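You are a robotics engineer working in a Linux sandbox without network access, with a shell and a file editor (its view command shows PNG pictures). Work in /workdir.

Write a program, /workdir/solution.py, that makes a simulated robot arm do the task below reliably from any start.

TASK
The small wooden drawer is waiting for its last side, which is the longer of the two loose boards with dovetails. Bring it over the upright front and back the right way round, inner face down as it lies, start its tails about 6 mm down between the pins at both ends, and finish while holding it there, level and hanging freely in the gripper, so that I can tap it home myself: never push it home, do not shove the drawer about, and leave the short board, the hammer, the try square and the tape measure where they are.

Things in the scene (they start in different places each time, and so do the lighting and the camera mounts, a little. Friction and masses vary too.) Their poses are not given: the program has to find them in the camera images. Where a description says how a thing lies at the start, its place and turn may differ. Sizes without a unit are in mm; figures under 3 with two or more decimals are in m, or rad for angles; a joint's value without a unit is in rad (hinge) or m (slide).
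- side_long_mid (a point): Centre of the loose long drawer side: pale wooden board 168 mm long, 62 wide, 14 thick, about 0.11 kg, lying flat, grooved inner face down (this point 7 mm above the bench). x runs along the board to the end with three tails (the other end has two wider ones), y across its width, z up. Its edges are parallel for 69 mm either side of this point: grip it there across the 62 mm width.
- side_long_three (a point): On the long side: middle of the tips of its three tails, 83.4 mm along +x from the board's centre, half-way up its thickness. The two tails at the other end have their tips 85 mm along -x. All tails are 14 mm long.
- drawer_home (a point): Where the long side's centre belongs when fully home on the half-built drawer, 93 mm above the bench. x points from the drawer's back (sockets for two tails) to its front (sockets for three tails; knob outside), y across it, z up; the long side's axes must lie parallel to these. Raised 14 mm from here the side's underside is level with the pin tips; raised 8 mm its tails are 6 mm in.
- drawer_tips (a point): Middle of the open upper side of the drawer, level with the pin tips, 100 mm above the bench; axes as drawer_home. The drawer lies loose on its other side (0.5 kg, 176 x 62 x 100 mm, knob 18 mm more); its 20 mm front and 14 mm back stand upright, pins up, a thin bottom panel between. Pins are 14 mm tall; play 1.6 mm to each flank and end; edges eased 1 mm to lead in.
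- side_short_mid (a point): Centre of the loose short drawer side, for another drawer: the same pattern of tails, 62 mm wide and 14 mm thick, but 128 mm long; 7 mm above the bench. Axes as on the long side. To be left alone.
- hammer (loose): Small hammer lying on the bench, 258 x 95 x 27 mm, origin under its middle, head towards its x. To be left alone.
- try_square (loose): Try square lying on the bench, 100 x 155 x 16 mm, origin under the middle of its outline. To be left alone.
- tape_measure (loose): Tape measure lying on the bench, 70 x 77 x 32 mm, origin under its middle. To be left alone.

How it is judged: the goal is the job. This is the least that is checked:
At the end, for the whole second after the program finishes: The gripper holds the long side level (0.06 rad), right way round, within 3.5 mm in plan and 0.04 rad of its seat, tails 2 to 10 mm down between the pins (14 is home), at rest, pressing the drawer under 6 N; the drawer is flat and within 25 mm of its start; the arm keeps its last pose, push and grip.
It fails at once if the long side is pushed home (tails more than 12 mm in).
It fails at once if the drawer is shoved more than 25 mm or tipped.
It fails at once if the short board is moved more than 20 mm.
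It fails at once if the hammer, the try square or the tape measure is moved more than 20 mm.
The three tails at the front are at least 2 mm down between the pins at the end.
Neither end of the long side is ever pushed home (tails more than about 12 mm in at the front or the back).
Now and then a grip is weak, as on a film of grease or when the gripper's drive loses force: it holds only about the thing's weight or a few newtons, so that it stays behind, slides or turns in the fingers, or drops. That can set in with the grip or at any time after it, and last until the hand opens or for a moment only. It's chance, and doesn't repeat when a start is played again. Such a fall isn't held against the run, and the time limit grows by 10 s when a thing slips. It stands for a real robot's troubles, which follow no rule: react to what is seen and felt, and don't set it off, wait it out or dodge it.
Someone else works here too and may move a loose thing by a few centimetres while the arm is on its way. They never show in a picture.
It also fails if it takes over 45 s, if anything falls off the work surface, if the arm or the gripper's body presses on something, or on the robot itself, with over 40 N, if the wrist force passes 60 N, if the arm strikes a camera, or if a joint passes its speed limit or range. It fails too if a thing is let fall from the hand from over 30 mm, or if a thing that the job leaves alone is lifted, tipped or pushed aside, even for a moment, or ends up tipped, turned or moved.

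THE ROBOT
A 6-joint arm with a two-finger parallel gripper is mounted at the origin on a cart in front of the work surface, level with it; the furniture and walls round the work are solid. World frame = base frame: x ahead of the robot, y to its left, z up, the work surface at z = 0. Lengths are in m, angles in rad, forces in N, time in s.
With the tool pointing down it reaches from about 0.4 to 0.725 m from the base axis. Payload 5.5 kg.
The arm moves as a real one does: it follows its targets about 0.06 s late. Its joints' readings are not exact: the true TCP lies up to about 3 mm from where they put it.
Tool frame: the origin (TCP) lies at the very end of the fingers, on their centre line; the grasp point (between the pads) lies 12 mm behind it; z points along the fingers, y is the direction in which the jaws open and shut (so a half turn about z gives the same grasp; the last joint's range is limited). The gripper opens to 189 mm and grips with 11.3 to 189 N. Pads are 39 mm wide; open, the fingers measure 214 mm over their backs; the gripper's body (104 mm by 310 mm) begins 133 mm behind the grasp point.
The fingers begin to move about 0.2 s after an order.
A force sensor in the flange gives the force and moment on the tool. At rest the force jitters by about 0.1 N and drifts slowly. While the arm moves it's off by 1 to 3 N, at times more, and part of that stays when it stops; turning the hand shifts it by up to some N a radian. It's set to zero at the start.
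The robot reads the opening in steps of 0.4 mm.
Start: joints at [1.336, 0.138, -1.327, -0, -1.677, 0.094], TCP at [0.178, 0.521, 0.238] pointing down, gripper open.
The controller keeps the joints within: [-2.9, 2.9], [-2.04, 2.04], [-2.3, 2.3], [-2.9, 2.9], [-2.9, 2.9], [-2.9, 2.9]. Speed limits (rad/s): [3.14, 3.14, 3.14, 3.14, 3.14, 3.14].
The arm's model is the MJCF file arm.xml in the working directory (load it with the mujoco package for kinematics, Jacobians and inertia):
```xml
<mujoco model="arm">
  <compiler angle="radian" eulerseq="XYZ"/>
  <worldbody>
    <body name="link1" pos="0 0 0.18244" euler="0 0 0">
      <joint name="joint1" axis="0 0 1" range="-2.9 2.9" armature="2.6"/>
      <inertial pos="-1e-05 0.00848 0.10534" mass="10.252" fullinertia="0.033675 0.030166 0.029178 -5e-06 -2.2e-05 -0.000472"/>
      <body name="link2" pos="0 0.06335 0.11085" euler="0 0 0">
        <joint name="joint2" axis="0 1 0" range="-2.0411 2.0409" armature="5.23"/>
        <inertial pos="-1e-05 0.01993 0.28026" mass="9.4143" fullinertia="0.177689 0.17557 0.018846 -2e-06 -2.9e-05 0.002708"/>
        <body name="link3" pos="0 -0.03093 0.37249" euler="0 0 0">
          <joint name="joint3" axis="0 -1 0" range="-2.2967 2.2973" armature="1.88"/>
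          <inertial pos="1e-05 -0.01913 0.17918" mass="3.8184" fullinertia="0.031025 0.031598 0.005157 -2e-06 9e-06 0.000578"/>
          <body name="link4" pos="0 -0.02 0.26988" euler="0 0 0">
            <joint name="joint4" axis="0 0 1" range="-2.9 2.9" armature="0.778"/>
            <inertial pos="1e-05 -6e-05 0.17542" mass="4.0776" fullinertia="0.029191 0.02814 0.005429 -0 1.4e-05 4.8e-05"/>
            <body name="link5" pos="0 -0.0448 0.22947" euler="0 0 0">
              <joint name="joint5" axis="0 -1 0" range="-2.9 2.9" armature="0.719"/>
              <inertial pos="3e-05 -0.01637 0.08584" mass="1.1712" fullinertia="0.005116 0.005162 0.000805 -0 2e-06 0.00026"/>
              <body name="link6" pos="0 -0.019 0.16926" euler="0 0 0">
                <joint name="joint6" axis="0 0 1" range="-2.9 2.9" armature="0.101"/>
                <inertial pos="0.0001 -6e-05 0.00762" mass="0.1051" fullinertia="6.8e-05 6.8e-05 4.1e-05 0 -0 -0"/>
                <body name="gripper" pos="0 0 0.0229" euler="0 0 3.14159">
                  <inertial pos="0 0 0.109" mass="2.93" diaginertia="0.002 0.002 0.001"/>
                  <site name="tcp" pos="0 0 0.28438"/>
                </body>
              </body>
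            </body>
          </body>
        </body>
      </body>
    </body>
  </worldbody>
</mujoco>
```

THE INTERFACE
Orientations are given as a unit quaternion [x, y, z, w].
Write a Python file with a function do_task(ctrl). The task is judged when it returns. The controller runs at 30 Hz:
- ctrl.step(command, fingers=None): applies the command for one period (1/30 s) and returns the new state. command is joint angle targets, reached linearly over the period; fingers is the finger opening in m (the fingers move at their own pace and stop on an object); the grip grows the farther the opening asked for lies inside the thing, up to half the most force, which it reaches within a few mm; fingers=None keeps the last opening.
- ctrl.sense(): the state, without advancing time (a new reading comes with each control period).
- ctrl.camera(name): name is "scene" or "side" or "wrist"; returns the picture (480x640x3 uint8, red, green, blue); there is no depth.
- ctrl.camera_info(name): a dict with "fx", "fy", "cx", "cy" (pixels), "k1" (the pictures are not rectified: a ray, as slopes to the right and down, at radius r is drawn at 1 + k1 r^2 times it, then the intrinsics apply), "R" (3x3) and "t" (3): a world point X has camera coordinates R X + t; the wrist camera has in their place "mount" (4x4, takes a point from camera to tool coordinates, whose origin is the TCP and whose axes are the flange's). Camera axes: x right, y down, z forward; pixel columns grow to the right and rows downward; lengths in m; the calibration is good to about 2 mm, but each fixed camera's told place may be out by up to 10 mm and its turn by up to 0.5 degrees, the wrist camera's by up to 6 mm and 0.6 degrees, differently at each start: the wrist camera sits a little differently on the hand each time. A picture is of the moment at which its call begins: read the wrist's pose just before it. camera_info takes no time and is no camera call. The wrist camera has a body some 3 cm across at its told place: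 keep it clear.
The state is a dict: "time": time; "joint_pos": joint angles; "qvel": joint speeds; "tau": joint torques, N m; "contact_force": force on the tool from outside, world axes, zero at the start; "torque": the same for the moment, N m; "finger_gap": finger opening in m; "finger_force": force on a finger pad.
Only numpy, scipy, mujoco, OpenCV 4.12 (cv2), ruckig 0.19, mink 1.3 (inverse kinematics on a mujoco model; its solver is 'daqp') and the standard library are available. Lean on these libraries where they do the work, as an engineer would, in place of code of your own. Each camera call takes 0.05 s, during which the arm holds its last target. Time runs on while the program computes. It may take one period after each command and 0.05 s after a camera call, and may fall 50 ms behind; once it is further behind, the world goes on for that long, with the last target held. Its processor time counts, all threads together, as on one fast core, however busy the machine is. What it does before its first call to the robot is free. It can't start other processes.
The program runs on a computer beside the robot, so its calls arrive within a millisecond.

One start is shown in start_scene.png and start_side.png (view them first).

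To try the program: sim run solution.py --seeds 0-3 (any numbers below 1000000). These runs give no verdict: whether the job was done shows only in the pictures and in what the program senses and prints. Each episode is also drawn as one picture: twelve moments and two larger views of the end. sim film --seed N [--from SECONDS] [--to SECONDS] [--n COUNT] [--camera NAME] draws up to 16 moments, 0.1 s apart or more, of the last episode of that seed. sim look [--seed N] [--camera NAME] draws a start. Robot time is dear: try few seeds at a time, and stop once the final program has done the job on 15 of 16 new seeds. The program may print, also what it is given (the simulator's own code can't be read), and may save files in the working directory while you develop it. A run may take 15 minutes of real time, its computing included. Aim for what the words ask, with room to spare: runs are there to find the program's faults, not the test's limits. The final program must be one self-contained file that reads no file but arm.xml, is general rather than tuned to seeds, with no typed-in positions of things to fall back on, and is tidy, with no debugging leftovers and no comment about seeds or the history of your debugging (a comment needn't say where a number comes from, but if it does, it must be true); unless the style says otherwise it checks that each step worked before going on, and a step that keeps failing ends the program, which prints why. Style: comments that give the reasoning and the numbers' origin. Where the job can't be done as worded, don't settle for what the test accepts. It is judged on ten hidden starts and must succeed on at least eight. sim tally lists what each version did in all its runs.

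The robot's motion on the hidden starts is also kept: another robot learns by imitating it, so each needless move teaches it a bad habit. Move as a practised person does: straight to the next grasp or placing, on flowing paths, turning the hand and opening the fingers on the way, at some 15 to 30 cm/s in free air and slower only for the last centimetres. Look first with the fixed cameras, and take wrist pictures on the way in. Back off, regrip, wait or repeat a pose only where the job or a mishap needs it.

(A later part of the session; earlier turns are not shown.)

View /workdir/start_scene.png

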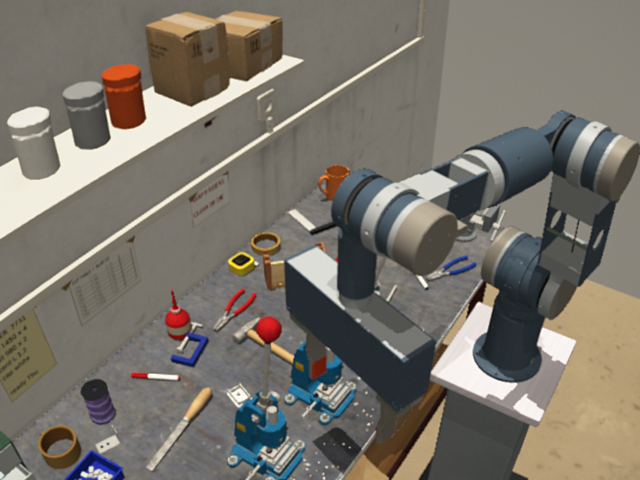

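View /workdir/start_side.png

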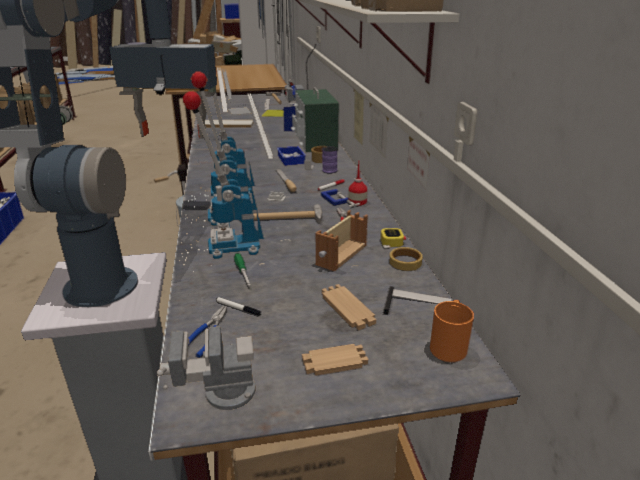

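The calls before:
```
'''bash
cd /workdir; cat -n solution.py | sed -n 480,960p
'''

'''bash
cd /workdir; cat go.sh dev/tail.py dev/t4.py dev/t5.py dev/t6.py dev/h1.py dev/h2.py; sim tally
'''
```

```text
   480	    <geom name="mug" type="cylinder" pos="0.79 -0.4 0.05" size="0.043 0.05"/>
   481	    <body name="drawer" mocap="true"><geom pos="0.003 0 0.05" size="0.088 0.031 0.05"/></body>
   482	    <body name="hand" childclass="moving">
   483	      <freejoint/>
   484	      <geom name="fingertips" pos="0 0 0.025" size="0.02 0.053 0.025"/>
   485	      <geom name="fingers" pos="0 0 0.09" size="0.02 0.07 0.04"/>
   486	      <geom name="carriages" pos="0 0 0.137" size="0.045 0.13 0.01"/>
   487	      <geom name="body" pos="0 0 0.21" size="0.052 0.155 0.065"/>
   488	      <geom name="camera" type="sphere" pos="0.096 -0.018 0.244" size="0.028"/>
   489	      <geom name="mounting" type="sphere" pos="-0.065 0 0.18" size="0.025"/>
   490	      <geom name="flange" type="capsule" fromto="0 0 0.29 0 0 0.45" size="0.035"/>
   491	      <body name="wrist" pos="0 0 0.4765">
   492	        <joint axis="0 0 1"/>
   493	        <geom type="cylinder" fromto="0 -0.035 0 0 0.14 0" size="0.056"/>
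   494	        <geom type="capsule" fromto="0 0.064 0 -0.2 0.064 0" size="0.045"/>
   495	      </body>
   496	    </body>
   497	    <body name="board" childclass="moving"><freejoint/><geom size="0.085 0.031 0.007"/></body>
   498	  </worldbody>
   499	</mujoco>"""
   500	
   501	
   502	def hand_frame(pose):
   503	    return frame(pose[:3], *pose[3:])
   504	
   505	
   506	def arm_bearing(wrist):
   507	    """Joint 1's angle for a place of the wrist, which arm.xml puts 51 mm to the arm's right."""
   508	    return np.arctan2(wrist[..., 1], wrist[..., 0]) + 0.0514 / np.hypot(wrist[..., 0], wrist[..., 1])
   509	
   510	
   511	def euler_pose(T):
   512	    return np.r_[T[:3, 3], Rotation.from_matrix(T[:3, :3]).as_euler("ZYX")]
   513	
   514	
   515	def hand_pose(H):
   516	    """The pose for a hand frame, its yaw wound so that the last joint is within half a turn."""
   517	    pose, bearing = euler_pose(H), arm_bearing(H[:3, 3] + WRIST_HEIGHT * H[:3, 2])
   518	    pose[3] = bearing + wrap(pose[3] - bearing)
   519	    return pose
   520	
   521	
   522	def last_joint(pose):
   523	    return arm_bearing(pose[:3] + WRIST_HEIGHT * hand_frame(pose)[:3, 2]) - pose[3]
   524	
   525	
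   526	def raised(pose, height):
   527	    return pose + (0, 0, height, 0, 0, 0)
   528	
   529	
   530	def seat_pose(drawer, grip, rise):
   531	    """The hand pose that holds the board `rise` above home; `grip` is the hand in board axes."""
   532	    return hand_pose(drawer @ frame((0, 0, HOME + rise)) @ grip)
   533	
   534	
   535	def line(start, end, speed):
   536	    """One pose for each control period along a straight leg."""
   537	    duration = max(norm(end[:3] - start[:3]) / speed, norm(end[3:] - start[3:]) / TURN_RATE)
   538	    return np.linspace(start, end, max(1, round(duration / PERIOD)) + 1)[1:]
   539	
   540	
   541	class Planner:
   542	    """Chooses grips and paths that keep clear of the furniture and the drawer."""
   543	
   544	    LEANS = (0, 0.1, -0.1, 0.2, -0.2, 0.3, -0.3, 0.42, -0.42, 0.55, -0.55)
   545	    # Detours of a path's middle waypoint: how far along it lies, and its shift.
   546	    DETOURS = list(itertools.product((0.2, 0.55, 0.9), (0, -0.05, -0.1, -0.16, 0.05), (0, -0.09), (0, -0.07, 0.04)))
   547	
   548	    def __init__(self):
   549	        self.model = mujoco.MjModel.from_xml_string(WORKSHOP)
   550	        self.data = mujoco.MjData(self.model)
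   551	        self.pause = lambda: None
   552	
   553	    def gaps(self, poses, drawer=None, grip=None, shut=False):
   554	        """Yields (pose, pair of shapes, gap) wherever a gap is under 15 mm, with the drawer
   555	        standing and the board held if they are given."""
   556	        model, data, poses = self.model, self.data, np.atleast_2d(poses)
   557	        half_opening = (BOARD_WIDTH if shut or grip is not None else OPEN) / 2
   558	        model.geom("fingertips").size[1] = half_opening + 0.014
   559	        model.geom("fingers").size[1] = half_opening + 0.031
   560	        turns = Rotation.from_euler("ZYX", poses[:, 3:])
   561	        bearing = arm_bearing(poses[:, :3] + WRIST_HEIGHT * turns.apply((0, 0, 1)))
   562	        forearm = turns.apply(np.c_[np.cos(bearing), np.sin(bearing), 0 * bearing], inverse=True)
   563	        board = frame((0, 0, -9)) if grip is None else inv(grip)
   564	        states = np.c_[poses[:, :3], turns.as_quat(scalar_first=True), np.arctan2(forearm[:, 1], forearm[:, 0]),
   565	                       poses[:, :3] + turns.apply(board[:3, 3]),
   566	                       (turns * Rotation.from_matrix(board[:3, :3])).as_quat(scalar_first=True)]
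   567	        drawer = frame((0, 0, -5)) if drawer is None else drawer
   568	        data.mocap_pos[0] = drawer[:3, 3]
   569	        mujoco.mju_mat2Quat(data.mocap_quat[0], drawer[:3, :3].ravel())
   570	        for pose, state in zip(poses, states):
   571	            data.qpos[:] = state
   572	            mujoco.mj_kinematics(model, data)
   573	            mujoco.mj_collision(model, data)
   574	            for pair, rough in {tuple(p): d for p, d in zip(data.contact.geom, data.contact.dist)}.items():
   575	                # The exact query answers 0 when it fails, as it can on parallel faces.
   576	                yield pose, pair, mujoco.mj_geomDistance(model, data, *pair, 0.015, None) or abs(rough)
   577	
   578	    def clearance(self, poses, drawer=None, shut=False):
   579	        return min((gap for _, _, gap in self.gaps(poses, drawer, shut=shut)), default=MARGIN)
   580	
   581	    def choose_grip(self, board, drawer, yaw_now, offset=0.0):
   582	        """The hand in board axes: upright and with the least turning, if there is room.
   583	
   584	        Leaning the hand along the board moves the wrist out from under the shelf, or the body
   585	        away from a lever, while the board stays level. Also tells whether the last joint can
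   586	        turn far enough to seat the board with this grip. `offset` moves it along the board."""
   587	        options = []
   588	        for turn, lean in itertools.product((0, np.pi), self.LEANS):
   589	            # The fingertips' lowest corner stays 3 mm above the board's underside, and the part
   590	            # of the pads that touches stays centred on the board.
   591	            tips = frame((-0.025 * lean, 0, -0.004 + 0.0195 * abs(np.sin(lean))), pitch=lean)
   592	            grip = frame((offset, 0, 0), turn) @ tips
   593	            pick, seat = hand_pose(board @ grip), seat_pose(drawer, grip, STARTED)
   594	            # A board that has fallen on the drawer has to be gripped right beside it.
   595	            gap = min(self.clearance([pick, raised(pick, 0.05)], drawer if board[2, 3] < 0.05 else None),
   596	                      self.clearance([seat, raised(seat, CARRIED - STARTED)], shut=True))
   597	            if abs(last_joint(pick)) < LAST_JOINT and gap > TOUCHING:
   598	                seats = abs(last_joint(seat)) < LAST_JOINT
   599	                effort = abs(pick[3] - yaw_now) + abs(seat[3] - pick[3]) + 10 * (abs(pick[4]) + abs(seat[4]))
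   600	                lack = max(0, MARGIN - gap) / MM
   601	                options.append((effort + 0.3 * lack + 0.1 * lack ** 2 + 25 * (not seats), len(options), grip, seats))
   602	            self.pause()
   603	        if not options:
   604	            raise Failure("no grip leaves the arm room at both the board and the drawer")
   605	        return min(options)[2:]
   606	
   607	    def route(self, start, goal, rises, drops, drawer, grip=None, lead=()):
   608	        """The shortest clear path that leaves upwards to one of the heights `rises` and comes
   609	        down from one of `drops`, turning on the way. `lead` are the poses that come just before."""
   610	        tight = [(pose, pair, MARGIN + 0.001 - gap) for pose, pair, gap in self.gaps([start, goal], drawer, grip)]
   611	
   612	        def room(poses, give_up):
   613	            """The least gap on the way. A gap that is tight at an end is excused near that end."""
   614	            least = MARGIN
   615	            for pose, pair, gap in self.gaps(poses, drawer, grip):
   616	                excuses = [lack * np.clip(2 - norm(pose[:2] - end[:2]) / 0.02, 0, 1)
   617	                           for end, end_pair, lack in tight if end_pair == pair]
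   618	                least = min(least, gap + max([0, *excuses]))
   619	                if least <= give_up:
   620	                    break
   621	            return least
   622	
   623	        options = []
   624	        choices = itertools.product(enumerate(rises), enumerate(drops), self.DETOURS)
   625	        for (i, rise), (j, drop), (share, *shift) in choices:
   626	            up, over = np.r_[start[:2], max(start[2], rise)], np.r_[goal[:2], max(goal[2], drop)]
   627	            via = up + share * (over - up) + shift
   628	            if via[2] > 0.05 and (any(shift) or share == 0.55):
   629	                length = norm(via - up) + norm(over - via)
   630	                options.append((length + 0.2 * norm(shift) + 0.05 * (i + j), len(options), up, via, over))
   631	        best, best_gap = None, 0.003
   632	        before = np.vstack([[start] * len(SMOOTHING), *lead])[-len(SMOOTHING):]
   633	        for _, _, up, via, over in sorted(options):
   634	            if over[2] == goal[2]:      # a level arrival ends its turn early too, for sharp pictures
   635	                over = over + (via - over) * min(0.6, 0.05 / (norm(via - over) + 1e-9))
   636	            share = norm(via - up) / (norm(via - up) + norm(over - via) + 1e-9)
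   637	            corners = [start, np.r_[up, start[3:]], np.r_[via, start[3:] + share * (goal - start)[3:]],
   638	                       np.r_[over, goal[3:]], goal]
   639	            legs = zip(corners, corners[1:], (0.22, CRUISE, CRUISE, 0.16))
   640	            path = np.vstack([line(a, b, speed) for a, b, speed in legs if norm(b - a) > 1e-4] or [goal])
   641	            padded = np.vstack([before, path, [goal] * len(SMOOTHING)])
   642	            smooth = np.lib.stride_tricks.sliding_window_view(padded, len(SMOOTHING), axis=0)[::2] @ SMOOTHING
   643	            gap = room(smooth, best_gap)
   644	            if gap > best_gap:
   645	                best, best_gap = path, gap
   646	            if best_gap >= MARGIN:
   647	                break
   648	            self.pause()
   649	        if best is None:
   650	            raise Failure("there is no clear way past the furniture")
   651	        return best
   652	
   653	
   654	# ------------------------------------------------------------------------ arm
   655	
   656	
   657	class Failure(Exception):
   658	    """The job can't go on."""
   659	
   660	
   661	class Mishap(Exception):
   662	    """A step went wrong and can be tried again."""
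   663	
   664	
   665	class Arm:
   666	    """Streams queued hand poses through the smoothing filter and inverse kinematics."""
   667	
   668	    # Fitted to logged joint torques: the servos' stiffness (N m/rad) and dry friction (N m).
   669	    STIFFNESS = np.array([4500, 8700, 4500, 1250, 1350, 360])
   670	    FRICTION = np.array([10.8, 23, 22.7, 5, 3.7, 0.6])
   671	
   672	    def __init__(self, ctrl):
   673	        self.ctrl = ctrl
   674	        model = mujoco.MjModel.from_xml_path("arm.xml")
   675	        self.reading, self.solver = mink.Configuration(model), mink.Configuration(model)
   676	        self.task = mink.FrameTask("tcp", "site", position_cost=1.0, orientation_cost=1.0)
   677	        self.state = ctrl.sense()
   678	        self.solver.update(self.state["joint_pos"])
   679	        self.queue = deque()
   680	        self.stop_at(hand_pose(self.tool() @ FLIP))
   681	        self.commands = deque([self.solver.q] * 3, maxlen=3)
   682	        self.pushes = deque([0.0], maxlen=12)       # the latest vertical forces
   683	        self.fingers = None
   684	        self.watch = None
   685	        self.busy_since = time.process_time()
   686	
   687	    def tool(self, ahead=0.0):
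   688	        self.reading.update(self.state["joint_pos"] + ahead * self.state["qvel"])
   689	        return self.reading.get_transform_frame_to_world("tcp", "site").as_matrix()
   690	
   691	    def stop_at(self, pose):
   692	        self.queue.clear()
   693	        self.recent = deque([pose] * len(SMOOTHING), maxlen=len(SMOOTHING))
   694	        self.pose = pose
   695	
   696	    @property
   697	    def end(self):
   698	        """Where the queued motion ends."""
   699	        return self.queue[-1] if self.queue else self.recent[-1]
   700	
   701	    def add(self, goal, speed):
   702	        self.queue.extend(line(self.end, goal, speed))
   703	
   704	    def bend(self, goal):
   705	        """Shift the rest of the queued path, more and more, so that it ends at `goal`."""
   706	        if len(self.queue) < 3:
   707	            return self.add(goal, 0.1)
   708	        self.queue = deque(np.array(self.queue) + np.linspace(0, goal - self.end, len(self.queue) + 1)[1:])
   709	
   710	    def step(self):
   711	        self.recent.append(self.queue.popleft() if self.queue else self.recent[-1])
   712	        self.pose = SMOOTHING @ np.array(self.recent)
   713	        self.task.set_target(mink.SE3.from_matrix(hand_frame(self.pose) @ FLIP))
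   714	        for _ in range(2):
   715	            # No limits here: at the end of its range the last joint should just turn no further.
   716	            speeds = mink.solve_ik(self.solver, [self.task], PERIOD, "daqp", 1e-6, limits=[])
   717	            self.solver.integrate_inplace(speeds, PERIOD)
   718	        self.commands.append(np.clip(self.solver.q + self.unstick(self.solver.q), -2.88, 2.88))
   719	        self.state = self.ctrl.step(self.commands[-1], self.fingers)
   720	        self.busy_since = time.process_time()
   721	        self.pushes.append(self.state["contact_force"][2])
   722	        if self.watch:
   723	            self.watch()
   724	
   725	    def unstick(self, target):
   726	        """A few mrad added to the joint targets against dry friction.
   727	
   728	        A joint that reverses stands still until its torque has swung round, which would take the
   729	        board up to 4 mm off its line. So a standing joint is asked for most of the torque it still
   730	        lacks, and a slow one for most of its servo's error, taken 1.4 periods back (their lag)."""
   731	        angle, speed = self.state["joint_pos"], self.state["qvel"]
   732	        self.reading.update(angle)
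   733	        gravity = np.zeros(6)
   734	        mujoco.mj_rne(self.reading.model, self.reading.data, 0, gravity)
   735	        way = np.sign(target - angle)
   736	        lacking = np.maximum(self.FRICTION - way * (self.state["tau"] - gravity), 0)
   737	        due = np.clip((abs(target - angle) - 0.0001) / 0.0004, 0, 1) * (way * speed < 0.01)
   738	        error = 0.6 * self.commands[-2] + 0.4 * self.commands[-3] - angle
   739	        extra = 0.8 * way * due * lacking / self.STIFFNESS + 0.7 * error * np.clip(2 - abs(speed) / 0.1, 0, 1)
   740	        most = 2 * self.FRICTION / self.STIFFNESS
   741	        return np.clip(extra, -most, most)
   742	
   743	    def keep_moving(self):
   744	        """Called between pieces of a long computation, so that the motion does not stall."""
   745	        if time.process_time() - self.busy_since > 0.022:
   746	            self.step()
   747	
   748	    def run(self, until=lambda: False):
   749	        while self.queue and not until():
   750	            self.step()
   751	
   752	    def wait(self, seconds):
   753	        for _ in range(round(seconds / PERIOD)):
   754	            self.step()
   755	
   756	    def settle(self):
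   757	        self.run()
   758	        while np.ptp(self.recent, axis=0).max() > 1e-6:
   759	            self.step()
   760	
   761	    def picture(self, name):
   762	        info = self.ctrl.camera_info(name)
   763	        self.state = self.ctrl.sense()
   764	        rgb = self.ctrl.camera(name)
   765	        self.busy_since = time.process_time() + 0.02        # a camera call allows more than a period
   766	        if name == "wrist":
   767	            tool = self.tool()      # the worst blur seen suits an exposure of about 12 ms
   768	            return Picture(rgb, info, tool, self.state["finger_gap"], self.tool(0.012) @ inv(tool))
   769	        return Picture(rgb, info)
   770	
   771	    def lower(self, limit, short=0.0):
   772	        """Follow the queued descent to within `short` of its end; False if a touch stopped it.
   773	
   774	        Only the vertical force is used: the level readings shift by several N as the hand turns."""
   775	        while abs(self.pose - self.end)[:3].max() > short + 1e-5:
   776	            self.step()
   777	            # The hand's own jolts last one reading and stay under some 4 N; a touch keeps growing.
   778	            earlier, now = np.array(self.pushes)[-2:] - np.median(self.pushes)
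   779	            if now > limit + 4 or (now > limit and earlier > limit / 2):
   780	                self.stop_at(np.r_[self.pose[:2], self.tool()[2, 3] + 0.0005, self.pose[3:]])
   781	                return False
   782	        return True
   783	
   784	
   785	# ------------------------------------------------------------------------ job
   786	
   787	FIRM = 20.0                                 # N on a pad; a sound grip gives about 94
   788	ABOVE = 0.04                                # the last look at the board is from this high
   789	WORK_AREA = (0.38, 0.76, -0.52, 0.23)       # the bench within reach, right of the presses
   790	
   791	
   792	def around(T, radius):
   793	    x, y = T[:2, 3]
   794	    return x - radius, x + radius, y - radius, y + radius
   795	
   796	
   797	def end_gaps(A, B):
   798	    """How far the board's two ends at pose B are from where they are at pose A, in A's axes."""
   799	    ends = np.array([(0.08, 0, 0), (-0.08, 0, 0)])
   800	    return apply(inv(A) @ B, ends) - ends
   801	
   802	
   803	class Job:
   804	    def __init__(self, ctrl, planner):
   805	        self.ctrl, self.planner = ctrl, planner
   806	        self.arm = Arm(ctrl)
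   807	        self.pause = planner.pause = self.arm.keep_moving
   808	        self.belief = Belief({})
   809	        self.last_tool = self.arm.tool()
   810	        self.rough = set()          # the parts that only the side camera has placed
   811	        self.facing = {}            # the drawer's heading, once the wrist camera has confirmed it
   812	        self.lying = None           # where the board last lay flat on the bench
   813	        self.as_gripped = None      # its pose in the hand when the fingers closed
   814	        self.slipping = False       # it moved in the hand between the last two pictures
   815	        self.offsets = deque((0, 0.03, -0.03))      # places to grip it, the first while it is free
   816	        self.weak_for = 0.0         # s
   817	        self.starting = False       # the board is coming down onto the pins
   818	
   819	    @property
   820	    def drawer(self):
   821	        return self.belief.poses[THE_DRAWER]
   822	
   823	    @property
   824	    def board(self):
   825	        return self.belief.poses[THE_BOARD]
   826	
   827	    @property
   828	    def grip(self):
   829	        """The hand in board axes, as last seen."""
   830	        return inv(self.board) @ FLIP
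   831	
   832	    # ---- seeing
   833	
   834	    def calibrate(self):
   835	        """Correct the wrist camera's told mount by where it sees the red pads."""
   836	        self.belief.reset(CAMERA, self.ctrl.camera_info("wrist")["mount"], [0.0035] * 3 + [0.006] * 3)
   837	        fit = self.belief.fitted(self.arm.picture("wrist"), [], WIDE, self.pause)
   838	        if fit.match.get(None, 0) > GOOD_MATCH:
   839	            self.belief = fit
   840	            self.belief.loosen(CAMERA, [0.0007] * 3 + [0.002] * 3)
   841	
   842	    def survey(self, wanted):
   843	        """Place things roughly with the side camera; `wanted` maps parts to (area, heights)."""
   844	        info, picture = self.ctrl.camera_info("side"), self.arm.picture("side")
   845	        view = np.eye(4)
   846	        view[:3, :3], view[:3, 3] = info["R"], info["t"]
   847	        side = Belief({CAMERA: inv(view)}, held=self.belief.held)
   848	        if THE_DRAWER in self.belief.poses:
   849	            side.poses[THE_DRAWER] = self.drawer
   850	        if side.held:
   851	            side.poses[THE_BOARD] = self.arm.tool() @ self.board
   852	        for part, (area, heights) in wanted.items():
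   853	            side = side.searched(picture, part, area, heights, self.pause, self.facing.get(part))
   854	            if side.match.get(part, 0) < 0.3:        # lenient: the vise can hide one end
   855	                return False
   856	            self.belief.reset(part, side.poses[part], LYING)
   857	            self.rough.add(part)
   858	        return True
   859	
   860	    def look(self, *parts):
   861	        """Take a wrist picture and update the parts; returns those that it confirmed."""
   862	        picture = self.arm.picture("wrist")
   863	        # The arm's own error (up to 3 mm over its reach) changes as it travels, which makes
   864	        # things on the bench seem to drift; the held board may creep.
   865	        travel = norm(picture.tool[:3, 3] - self.last_tool[:3, 3])
   866	        self.last_tool = picture.tool
   867	        drift = 0.0003 + 0.004 * travel
   868	        self.belief.loosen(THE_DRAWER, [drift, drift, drift / 2] + [2 * drift] * 3)
   869	        self.belief.loosen(THE_BOARD, [0.0003, 0.00005, 0.0005, 0, 0.002, 0.0003] if self.belief.held
   870	                           else [drift, drift, drift / 2] + [2 * drift] * 3)
   871	        return [part for part in parts
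   872	                if (self.see_held(picture) if part == THE_BOARD and self.belief.held else self.see(picture, part))]
   873	
   874	    def see(self, picture, part):
   875	        """Track a lying thing, or find it again if it is not where it was."""
   876	        before = self.belief.poses[part]
   877	        fit = self.belief.fitted(picture, [part], WIDE if part in self.rough else NEAR, self.pause)
   878	        if part not in fit.match:
   879	            return False
   880	        options = [fit]
   881	        if part not in self.facing and (part in self.rough or fit.match[part] < GOOD_MATCH):
   882	            # The side camera can mistake which way round a thing lies.
   883	            trial = self.belief.copy()
   884	            trial.reset(part, fit.poses[part] @ HALF_TURN, LYING)
   885	            options.append(trial.fitted(picture, [part], NEAR, self.pause))
   886	
   887	        def best():
   888	            return max(options, key=lambda option: option.match.get(part, 0))
   889	
   890	        if best().match[part] < GOOD_MATCH:         # someone may have moved it
   891	            options.append(self.belief.searched(picture, part, around(before, 0.08), [before[2, 3]],
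   892	                                                self.pause, self.facing.get(part)))
   893	        if best().match[part] < GOOD_MATCH and part == THE_BOARD:       # or it fell and lies askew
   894	            for guess, pitch in itertools.product((np.eye(4), HALF_TURN), (0, 0.3, -0.3)):
   895	                trial = self.belief.copy()
   896	                trial.reset(part, options[-1].poses[part] @ guess @ frame(pitch=pitch), TUMBLED)
   897	                options.append(trial.fitted(picture, [part], WIDE, self.pause))
   898	        if best().match[part] < GOOD_MATCH:
   899	            return False
   900	        self.belief = best()
   901	        self.rough.discard(part)
   902	        if part == THE_DRAWER:
   903	            self.facing[part] = heading(self.drawer)
   904	        return True
   905	
   906	    def see_held(self, picture):
   907	        """Follow the board in the fingers. A slight slip is allowed for; more needs a new grip."""
   908	        # Between the pads it can only slide down or along, or tip. Left free to do so, a fit is
   909	        # good to about 1.5 mm at the ends, so a change of over 2 mm is a real slip.
   910	        loose = self.belief.copy()
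   911	        loose.loosen(THE_BOARD, (0.005, 0, 0.008, 0, 0.08, 0))
   912	        fit = loose.fitted(picture, [THE_BOARD], NEAR, self.pause)
   913	        if fit.match.get(THE_BOARD, 0) < GOOD_MATCH:
   914	            farther = loose.fitted(picture, [THE_BOARD], WIDE, self.pause)
   915	            fit = max(fit, farther, key=lambda option: option.match.get(THE_BOARD, 0))
   916	        if fit.match.get(THE_BOARD, 0) < 0.45:      # lenient: other wood may lie behind its ends
   917	            raise Mishap("the board is not where it was gripped")
   918	        self.slipping = abs(end_gaps(self.board, fit.poses[THE_BOARD])).max() > 0.002
   919	        self.belief = fit if self.slipping else self.belief.fitted(picture, [THE_BOARD], NEAR[2:], self.pause)
   920	        # The pads start out covering 11 mm of the board's edge.
   921	        if self.as_gripped is not None and abs(end_gaps(self.as_gripped, self.board)).max() > 0.006:
   922	            raise Mishap("the board has slipped in the fingers")
   923	        return True
   924	
   925	    def holding(self):
   926	        return abs(self.arm.state["finger_gap"] - BOARD_WIDTH) < 0.003
   927	
   928	    def watch_grip(self):
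   929	        self.weak_for = self.weak_for + PERIOD if self.arm.state["finger_force"] < FIRM else 0.0
   930	        if not self.holding():
   931	            raise Mishap("the board has left the fingers")
   932	        # Once the tails are starting, carrying on is safer than going back with a weak grip.
   933	        if self.weak_for > 0.25 and not self.starting:
   934	            raise Mishap("the grip has gone weak")
   935	
   936	    # ---- steps
   937	
   938	    def cross_presses(self):
   939	        """Up from between the press levers and over their knobs, 0.465 m high, to the open bench."""
   940	        arm = self.arm
   941	        arm.fingers = OPEN
   942	        arm.add(np.r_[arm.end[:2] - (0, 0.025), 0.49, arm.end[3:]], CRUISE)
   943	        arm.add(np.r_[0.35, 0.29, 0.49, arm.end[3:]], CRUISE)
   944	
   945	    def approach_board(self):
   946	        """Fly to just above the board, correcting by wrist pictures on the way in."""
   947	        arm = self.arm
   948	        yaw_at_first, grip, seats = arm.end[3], None, None
   949	
   950	        def aim():
   951	            nonlocal grip, seats
   952	            under_way = grip is not None
   953	            grip, seats = self.planner.choose_grip(self.board, self.drawer, yaw_at_first, self.offsets[0])
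   954	            goal = raised(hand_pose(self.board @ grip), ABOVE)
   955	            if under_way and abs(end_gaps(hand_frame(arm.end), hand_frame(goal))).max() < 0.02:
   956	                return arm.bend(goal)
   957	            if under_way:
   958	                arm.queue = deque(itertools.islice(arm.queue, 4))
   959	            far = norm(goal[:2] - arm.end[:2]) > 0.08
   960	            rises, drops = ((0.13, 0.06), (goal[2] + 0.07, 0)) if far else ((0, 0.13), (0, 0.13))
```

```text
f=dev/run_$1.py; cat solution.py dev/tail.py $2 > $f; sim run $f --seeds $1 | sed 's/np.float64//g'

import pickle as _pk
_do=do_task
class _C:
    def __init__(s,c): s.c=c;s.log=[];s.shots=[];s.refs=[]
    def sense(s): return s.c.sense()
    def camera_info(s,n): return s.c.camera_info(n)
    def step(s,q,f=None):
        f=_hook(s,f)
        st=s.c.step(q,f);s.log.append((np.array(q),f,st));return st
    def camera(s,n):
        st=s.c.sense();im=s.c.camera(n);s.shots.append(dict(cam=n,s=st,img=im,info=s.c.camera_info(n)));return im
def _hook(s,f): return f
_look=Job.look
def _lk(j,*parts):
    t=j.arm.state['time'];c=j.ctrl;r=None
    try:
        r=_look(j,*parts);return r
    finally:
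        b=j.belief;c.shots[-1].update(poses=b.poses,held=b.held);D,B=b.poses[1],b.poses[2];np.set_printoptions(precision=1,suppress=True,linewidth=200)
        e=lambda T:np.r_[T[:3,3],Rotation.from_matrix(T[:3,:3]).as_euler('ZYX')]*1e3
        x=f'{t:5.2f} {parts}->{r} m={[round(float(v),2) for v in b.match.values()]} tcp{j.last_tool[:3,3]*1e3}'
        if 1 in parts:x+=f' D{e(D)}'
        if 2 in parts:x+=f' G{e(j.grip)}' if b.held else f' B{e(B)}'
        if b.held and 1 in parts:x+=f' mis{end_gaps(D@frame((0,0,HOME+STARTED)),j.last_tool@B).ravel()*1e3}'
        if _V: print(x,f"Fz {j.arm.state['contact_force'][2]:.1f} ff {j.arm.state['finger_force']:.0f}")
_V=True
_st=Arm.step
def _s(a):
    try:_st(a)
    finally:a.ctrl.refs.append(a.pose.copy())
Arm.step=_s
Job.look=_lk
def do_task(ctrl):
    c=_C(ctrl);name='data/r_%05d.pkl'%(int(abs(ctrl.camera_info('side')['t'][0])*1e7)%100000)
    try:
        _do(c)
    finally:
        T=np.array([l[2]['time'] for l in c.log]);dt=np.diff(T)
        for _ in range(0):pass
        print(name,'end %.1f'%T[-1],'stalls',[(round(a,1),round(b,2)) for a,b in zip(T,dt) if b>.09 or .04<b<.08],'pics',len(c.shots))
        _pk.dump(c.refs,open(name+'.ref','wb'));_pk.dump((c.shots,c.log),open(name,'wb'))
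import sys;sys.path.insert(0,'/workdir')
from solution import *
import pickle
np.set_printoptions(precision=2,suppress=True,linewidth=200)
L=pickle.load(open('data/looks.pkl','rb'));nop=lambda:None;P=Planner();out=[]
for n,(im,info) in enumerate(L):
    t=time.process_time();p=Picture(im,info);C=np.eye(4);C[:3,:3]=info['R'];C[:3,3]=info['t'];b=Belief({0:inv(C)})
    b=b.searched(p,1,WORK_AREA,[0],nop);m1=b.match[1];b=b.searched(p,2,WORK_AREA,[.007],nop);t1=time.process_time()
    D,B=b.poses[1],b.poses[2];out.append((D,B))
    s0=np.array([.178,.521,.238,1.242,0,0]);s1=np.r_[.178,.496,.49,s0[3:]];s2=np.r_[.35,.29,.49,s0[3:]];lead=np.vstack([[s0]*17,line(s0,s1,CRUISE),line(s1,s2,CRUISE)])
    try:g,seats=P.choose_grip(B,D,1.242)
    except Failure: print(n,m1,b.match[2],D[:2,3],heading(D),B[:2,3],heading(B),'NOGRIP');continue
    t2=time.process_time();pk=hand_pose(B@g);st=seat_pose(D,g,CARRIED)
    def gap(path,*a):
        pad=np.vstack([[path[0]]*17,path,[path[-1]]*17]);return min([(round(g*1e3),'/'.join(P.model.geom(i).name or str(i) for i in pr)) for _,pr,g in P.gaps(np.lib.stride_tricks.sliding_window_view(pad,17,axis=0)@SMOOTHING,*a)]+[(15,'')])
    try:
        r1=P.route(s2,raised(pk,ABOVE),(.13,.06),(pk[2]+.11,0),D,lead=lead);t3=time.process_time()
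        r2=P.route(pk,st,(st[2],.06),(0,),D,g);t4=time.process_time()
        x=f'gaps {gap(np.vstack([lead,r1]),D)} {gap(np.vstack([pk,r2]),D,g)} T {len(r1)/30:.1f} {len(r2)/30:.1f} cpu {t1-t:.2f} {t2-t1:.2f} {t3-t2:.2f} {t4-t3:.2f}'
    except Failure as e:x=str(e)
    print(n,f'{m1:.2f} {b.match[2]:.2f}',D[:2,3],f'{heading(D):.1f}',B[:2,3],f'{heading(B):.1f}',seats,f'lean {pk[4]:.2f} q6 {last_joint(pk):.1f} {last_joint(st):.1f} seatgap {P.clearance([st,seat_pose(D,g,STARTED)])*1e3:.0f}',x)
pickle.dump(out,open('data/layouts.pkl','wb'))
import sys;sys.path.insert(0,'/workdir')
from solution import *
import pickle
P=Planner();Ls=pickle.load(open('data/layouts.pkl','rb'));L=pickle.load(open('data/looks.pkl','rb'));O=[]
nm=lambda pr:'/'.join(P.model.geom(i).name or str(i) for i in pr)
for n in map(int,sys.argv[1:]):
    D,B=Ls[n];print(n);O.append(cv2.resize(L[n][0][150:420,180:480,::-1],None,fx=2,fy=2,interpolation=cv2.INTER_CUBIC))
    for lean in P.LEANS:
        g=frame((-0.025*lean,0,-0.004+0.0195*abs(np.sin(lean))),pitch=lean);pk=hand_pose(B@g);se=seat_pose(D,g,STARTED)
        f=lambda it:sorted({(round(d*1e3),nm(pr)) for _,pr,d in it if d<.01})[:3]
        print(' ',lean,f(P.gaps([pk,raised(pk,.05)],D)),f(P.gaps([se,raised(se,.026)],shut=True)))
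cv2.imwrite('m.png',np.hstack(O))
import sys;sys.path.insert(0,'/workdir')
from solution import *
import pickle,collections
np.set_printoptions(precision=2,suppress=True,linewidth=200)
Ls=pickle.load(open('data/layouts.pkl','rb'));P=Planner();rng=np.random.default_rng(0);C=collections.Counter();cpu=[]
s0=np.array([.178,.521,.238,1.242,0,0]);s1=np.r_[.178,.496,.49,s0[3:]];s2=np.r_[.35,.29,.49,s0[3:]];lead=np.vstack([[s0]*17,line(s0,s1,CRUISE),line(s1,s2,CRUISE)])
for n in range(500):
    D=frame(Ls[rng.integers(60)][0][:3,3]+np.r_[rng.normal(0,.008,2),0],rng.uniform(-3.14,3.14));B=frame(Ls[rng.integers(60)][1][:3,3]+np.r_[rng.normal(0,.012,2),0],rng.uniform(-3.14,3.14))
    if norm((D-B)[:2,3])<.18: continue
    C['n']+=1;st='grip'
    try:
        g,seats=P.choose_grip(B,D,1.242);C['noseat']+=not seats;pk=hand_pose(B@g);se=seat_pose(D,g,CARRIED);st='r1';C['lean%.2f'%abs(pk[4])]+=1
        t=time.process_time();r1=P.route(s2,raised(pk,ABOVE),(.13,.06),(pk[2]+.11,0),D,lead=lead);st='r2';t1=time.process_time();r2=P.route(pk,se,(se[2],.06),(0,),D,g);cpu.append((t1-t,time.process_time()-t1))
        m=max(abs(last_joint(p)) for p in np.vstack([r1,r2]))
        if m>2.86 and seats:C['q6']+=1
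    except Failure as e: C[st]+=1;print(st,D[:2,3],round(heading(D),1),B[:2,3],round(heading(B),1))
print(C,np.percentile(cpu,[50,90,97,100],axis=0))
_T=[None]
def _hook(s,f):
    if not s.log: return f
    st=s.log[-1][2];p=s.refs[-1] if s.refs else None
    if _T[0] is None and st['finger_force']>50 and (p[2]>0.11): _T[0]=st['time'];print('DROP',st['time'])
    return 0.07 if _T[0] and st['time']<_T[0]+.15 else f
_T=[None]
def _hook(s,f):
    if not s.log: return f
    st=s.log[-1][2];p=s.refs[-1] if s.refs else None
    if _T[0] is None and st['finger_force']>50 and (p[1]>-0.06 and p[2]<0.116): _T[0]=st['time'];print('DROP',st['time'])
    return 0.07 if _T[0] and st['time']<_T[0]+.15 else f
version 1, dev/probe0.py: 2 runs, on seeds 0-1; peak wrist force 0 N, highest fall 0 mm, largest shift of a thing to be left alone 0 mm
version 2, dev/probe1.py: 1 runs, on seeds 1; peak wrist force 49 N, highest fall 0 mm, largest shift of a thing to be left alone 0 mm
version 3, dev/probe1.py: 1 runs, on seeds 1; peak wrist force 13 N, highest fall 0 mm, largest shift of a thing to be left alone 0 mm
version 4, dev/run.py: 1 runs, on seeds 1; peak wrist force 8 N, highest fall 0 mm, largest shift of a thing to be left alone 0 mm
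version 5, dev/run.py: 5 runs, on seeds 1,106,116,128,137; peak wrist force 17 N, highest fall 0 mm, largest shift of a thing to be left alone 0 mm
version 6, dev/run.py: 4 runs, on seeds 0,2,114,137; peak wrist force 50 N, highest fall 0 mm, largest shift of a thing to be left alone 63 mm
version 7, dev/run_137.py: 1 runs, on seeds 137; peak wrist force 9 N, highest fall 0 mm, largest shift of a thing to be left alone 0 mm
version 8, dev/run_3.py: 1 runs, on seeds 3; peak wrist force 18 N, highest fall 80 mm, largest shift of a thing to be left alone 2 mm
version 9, dev/run_5.py: 1 runs, on seeds 5; peak wrist force 8 N, highest fall 6 mm, largest shift of a thing to be left alone 2 mm
The program as it stands hasn't run.
```

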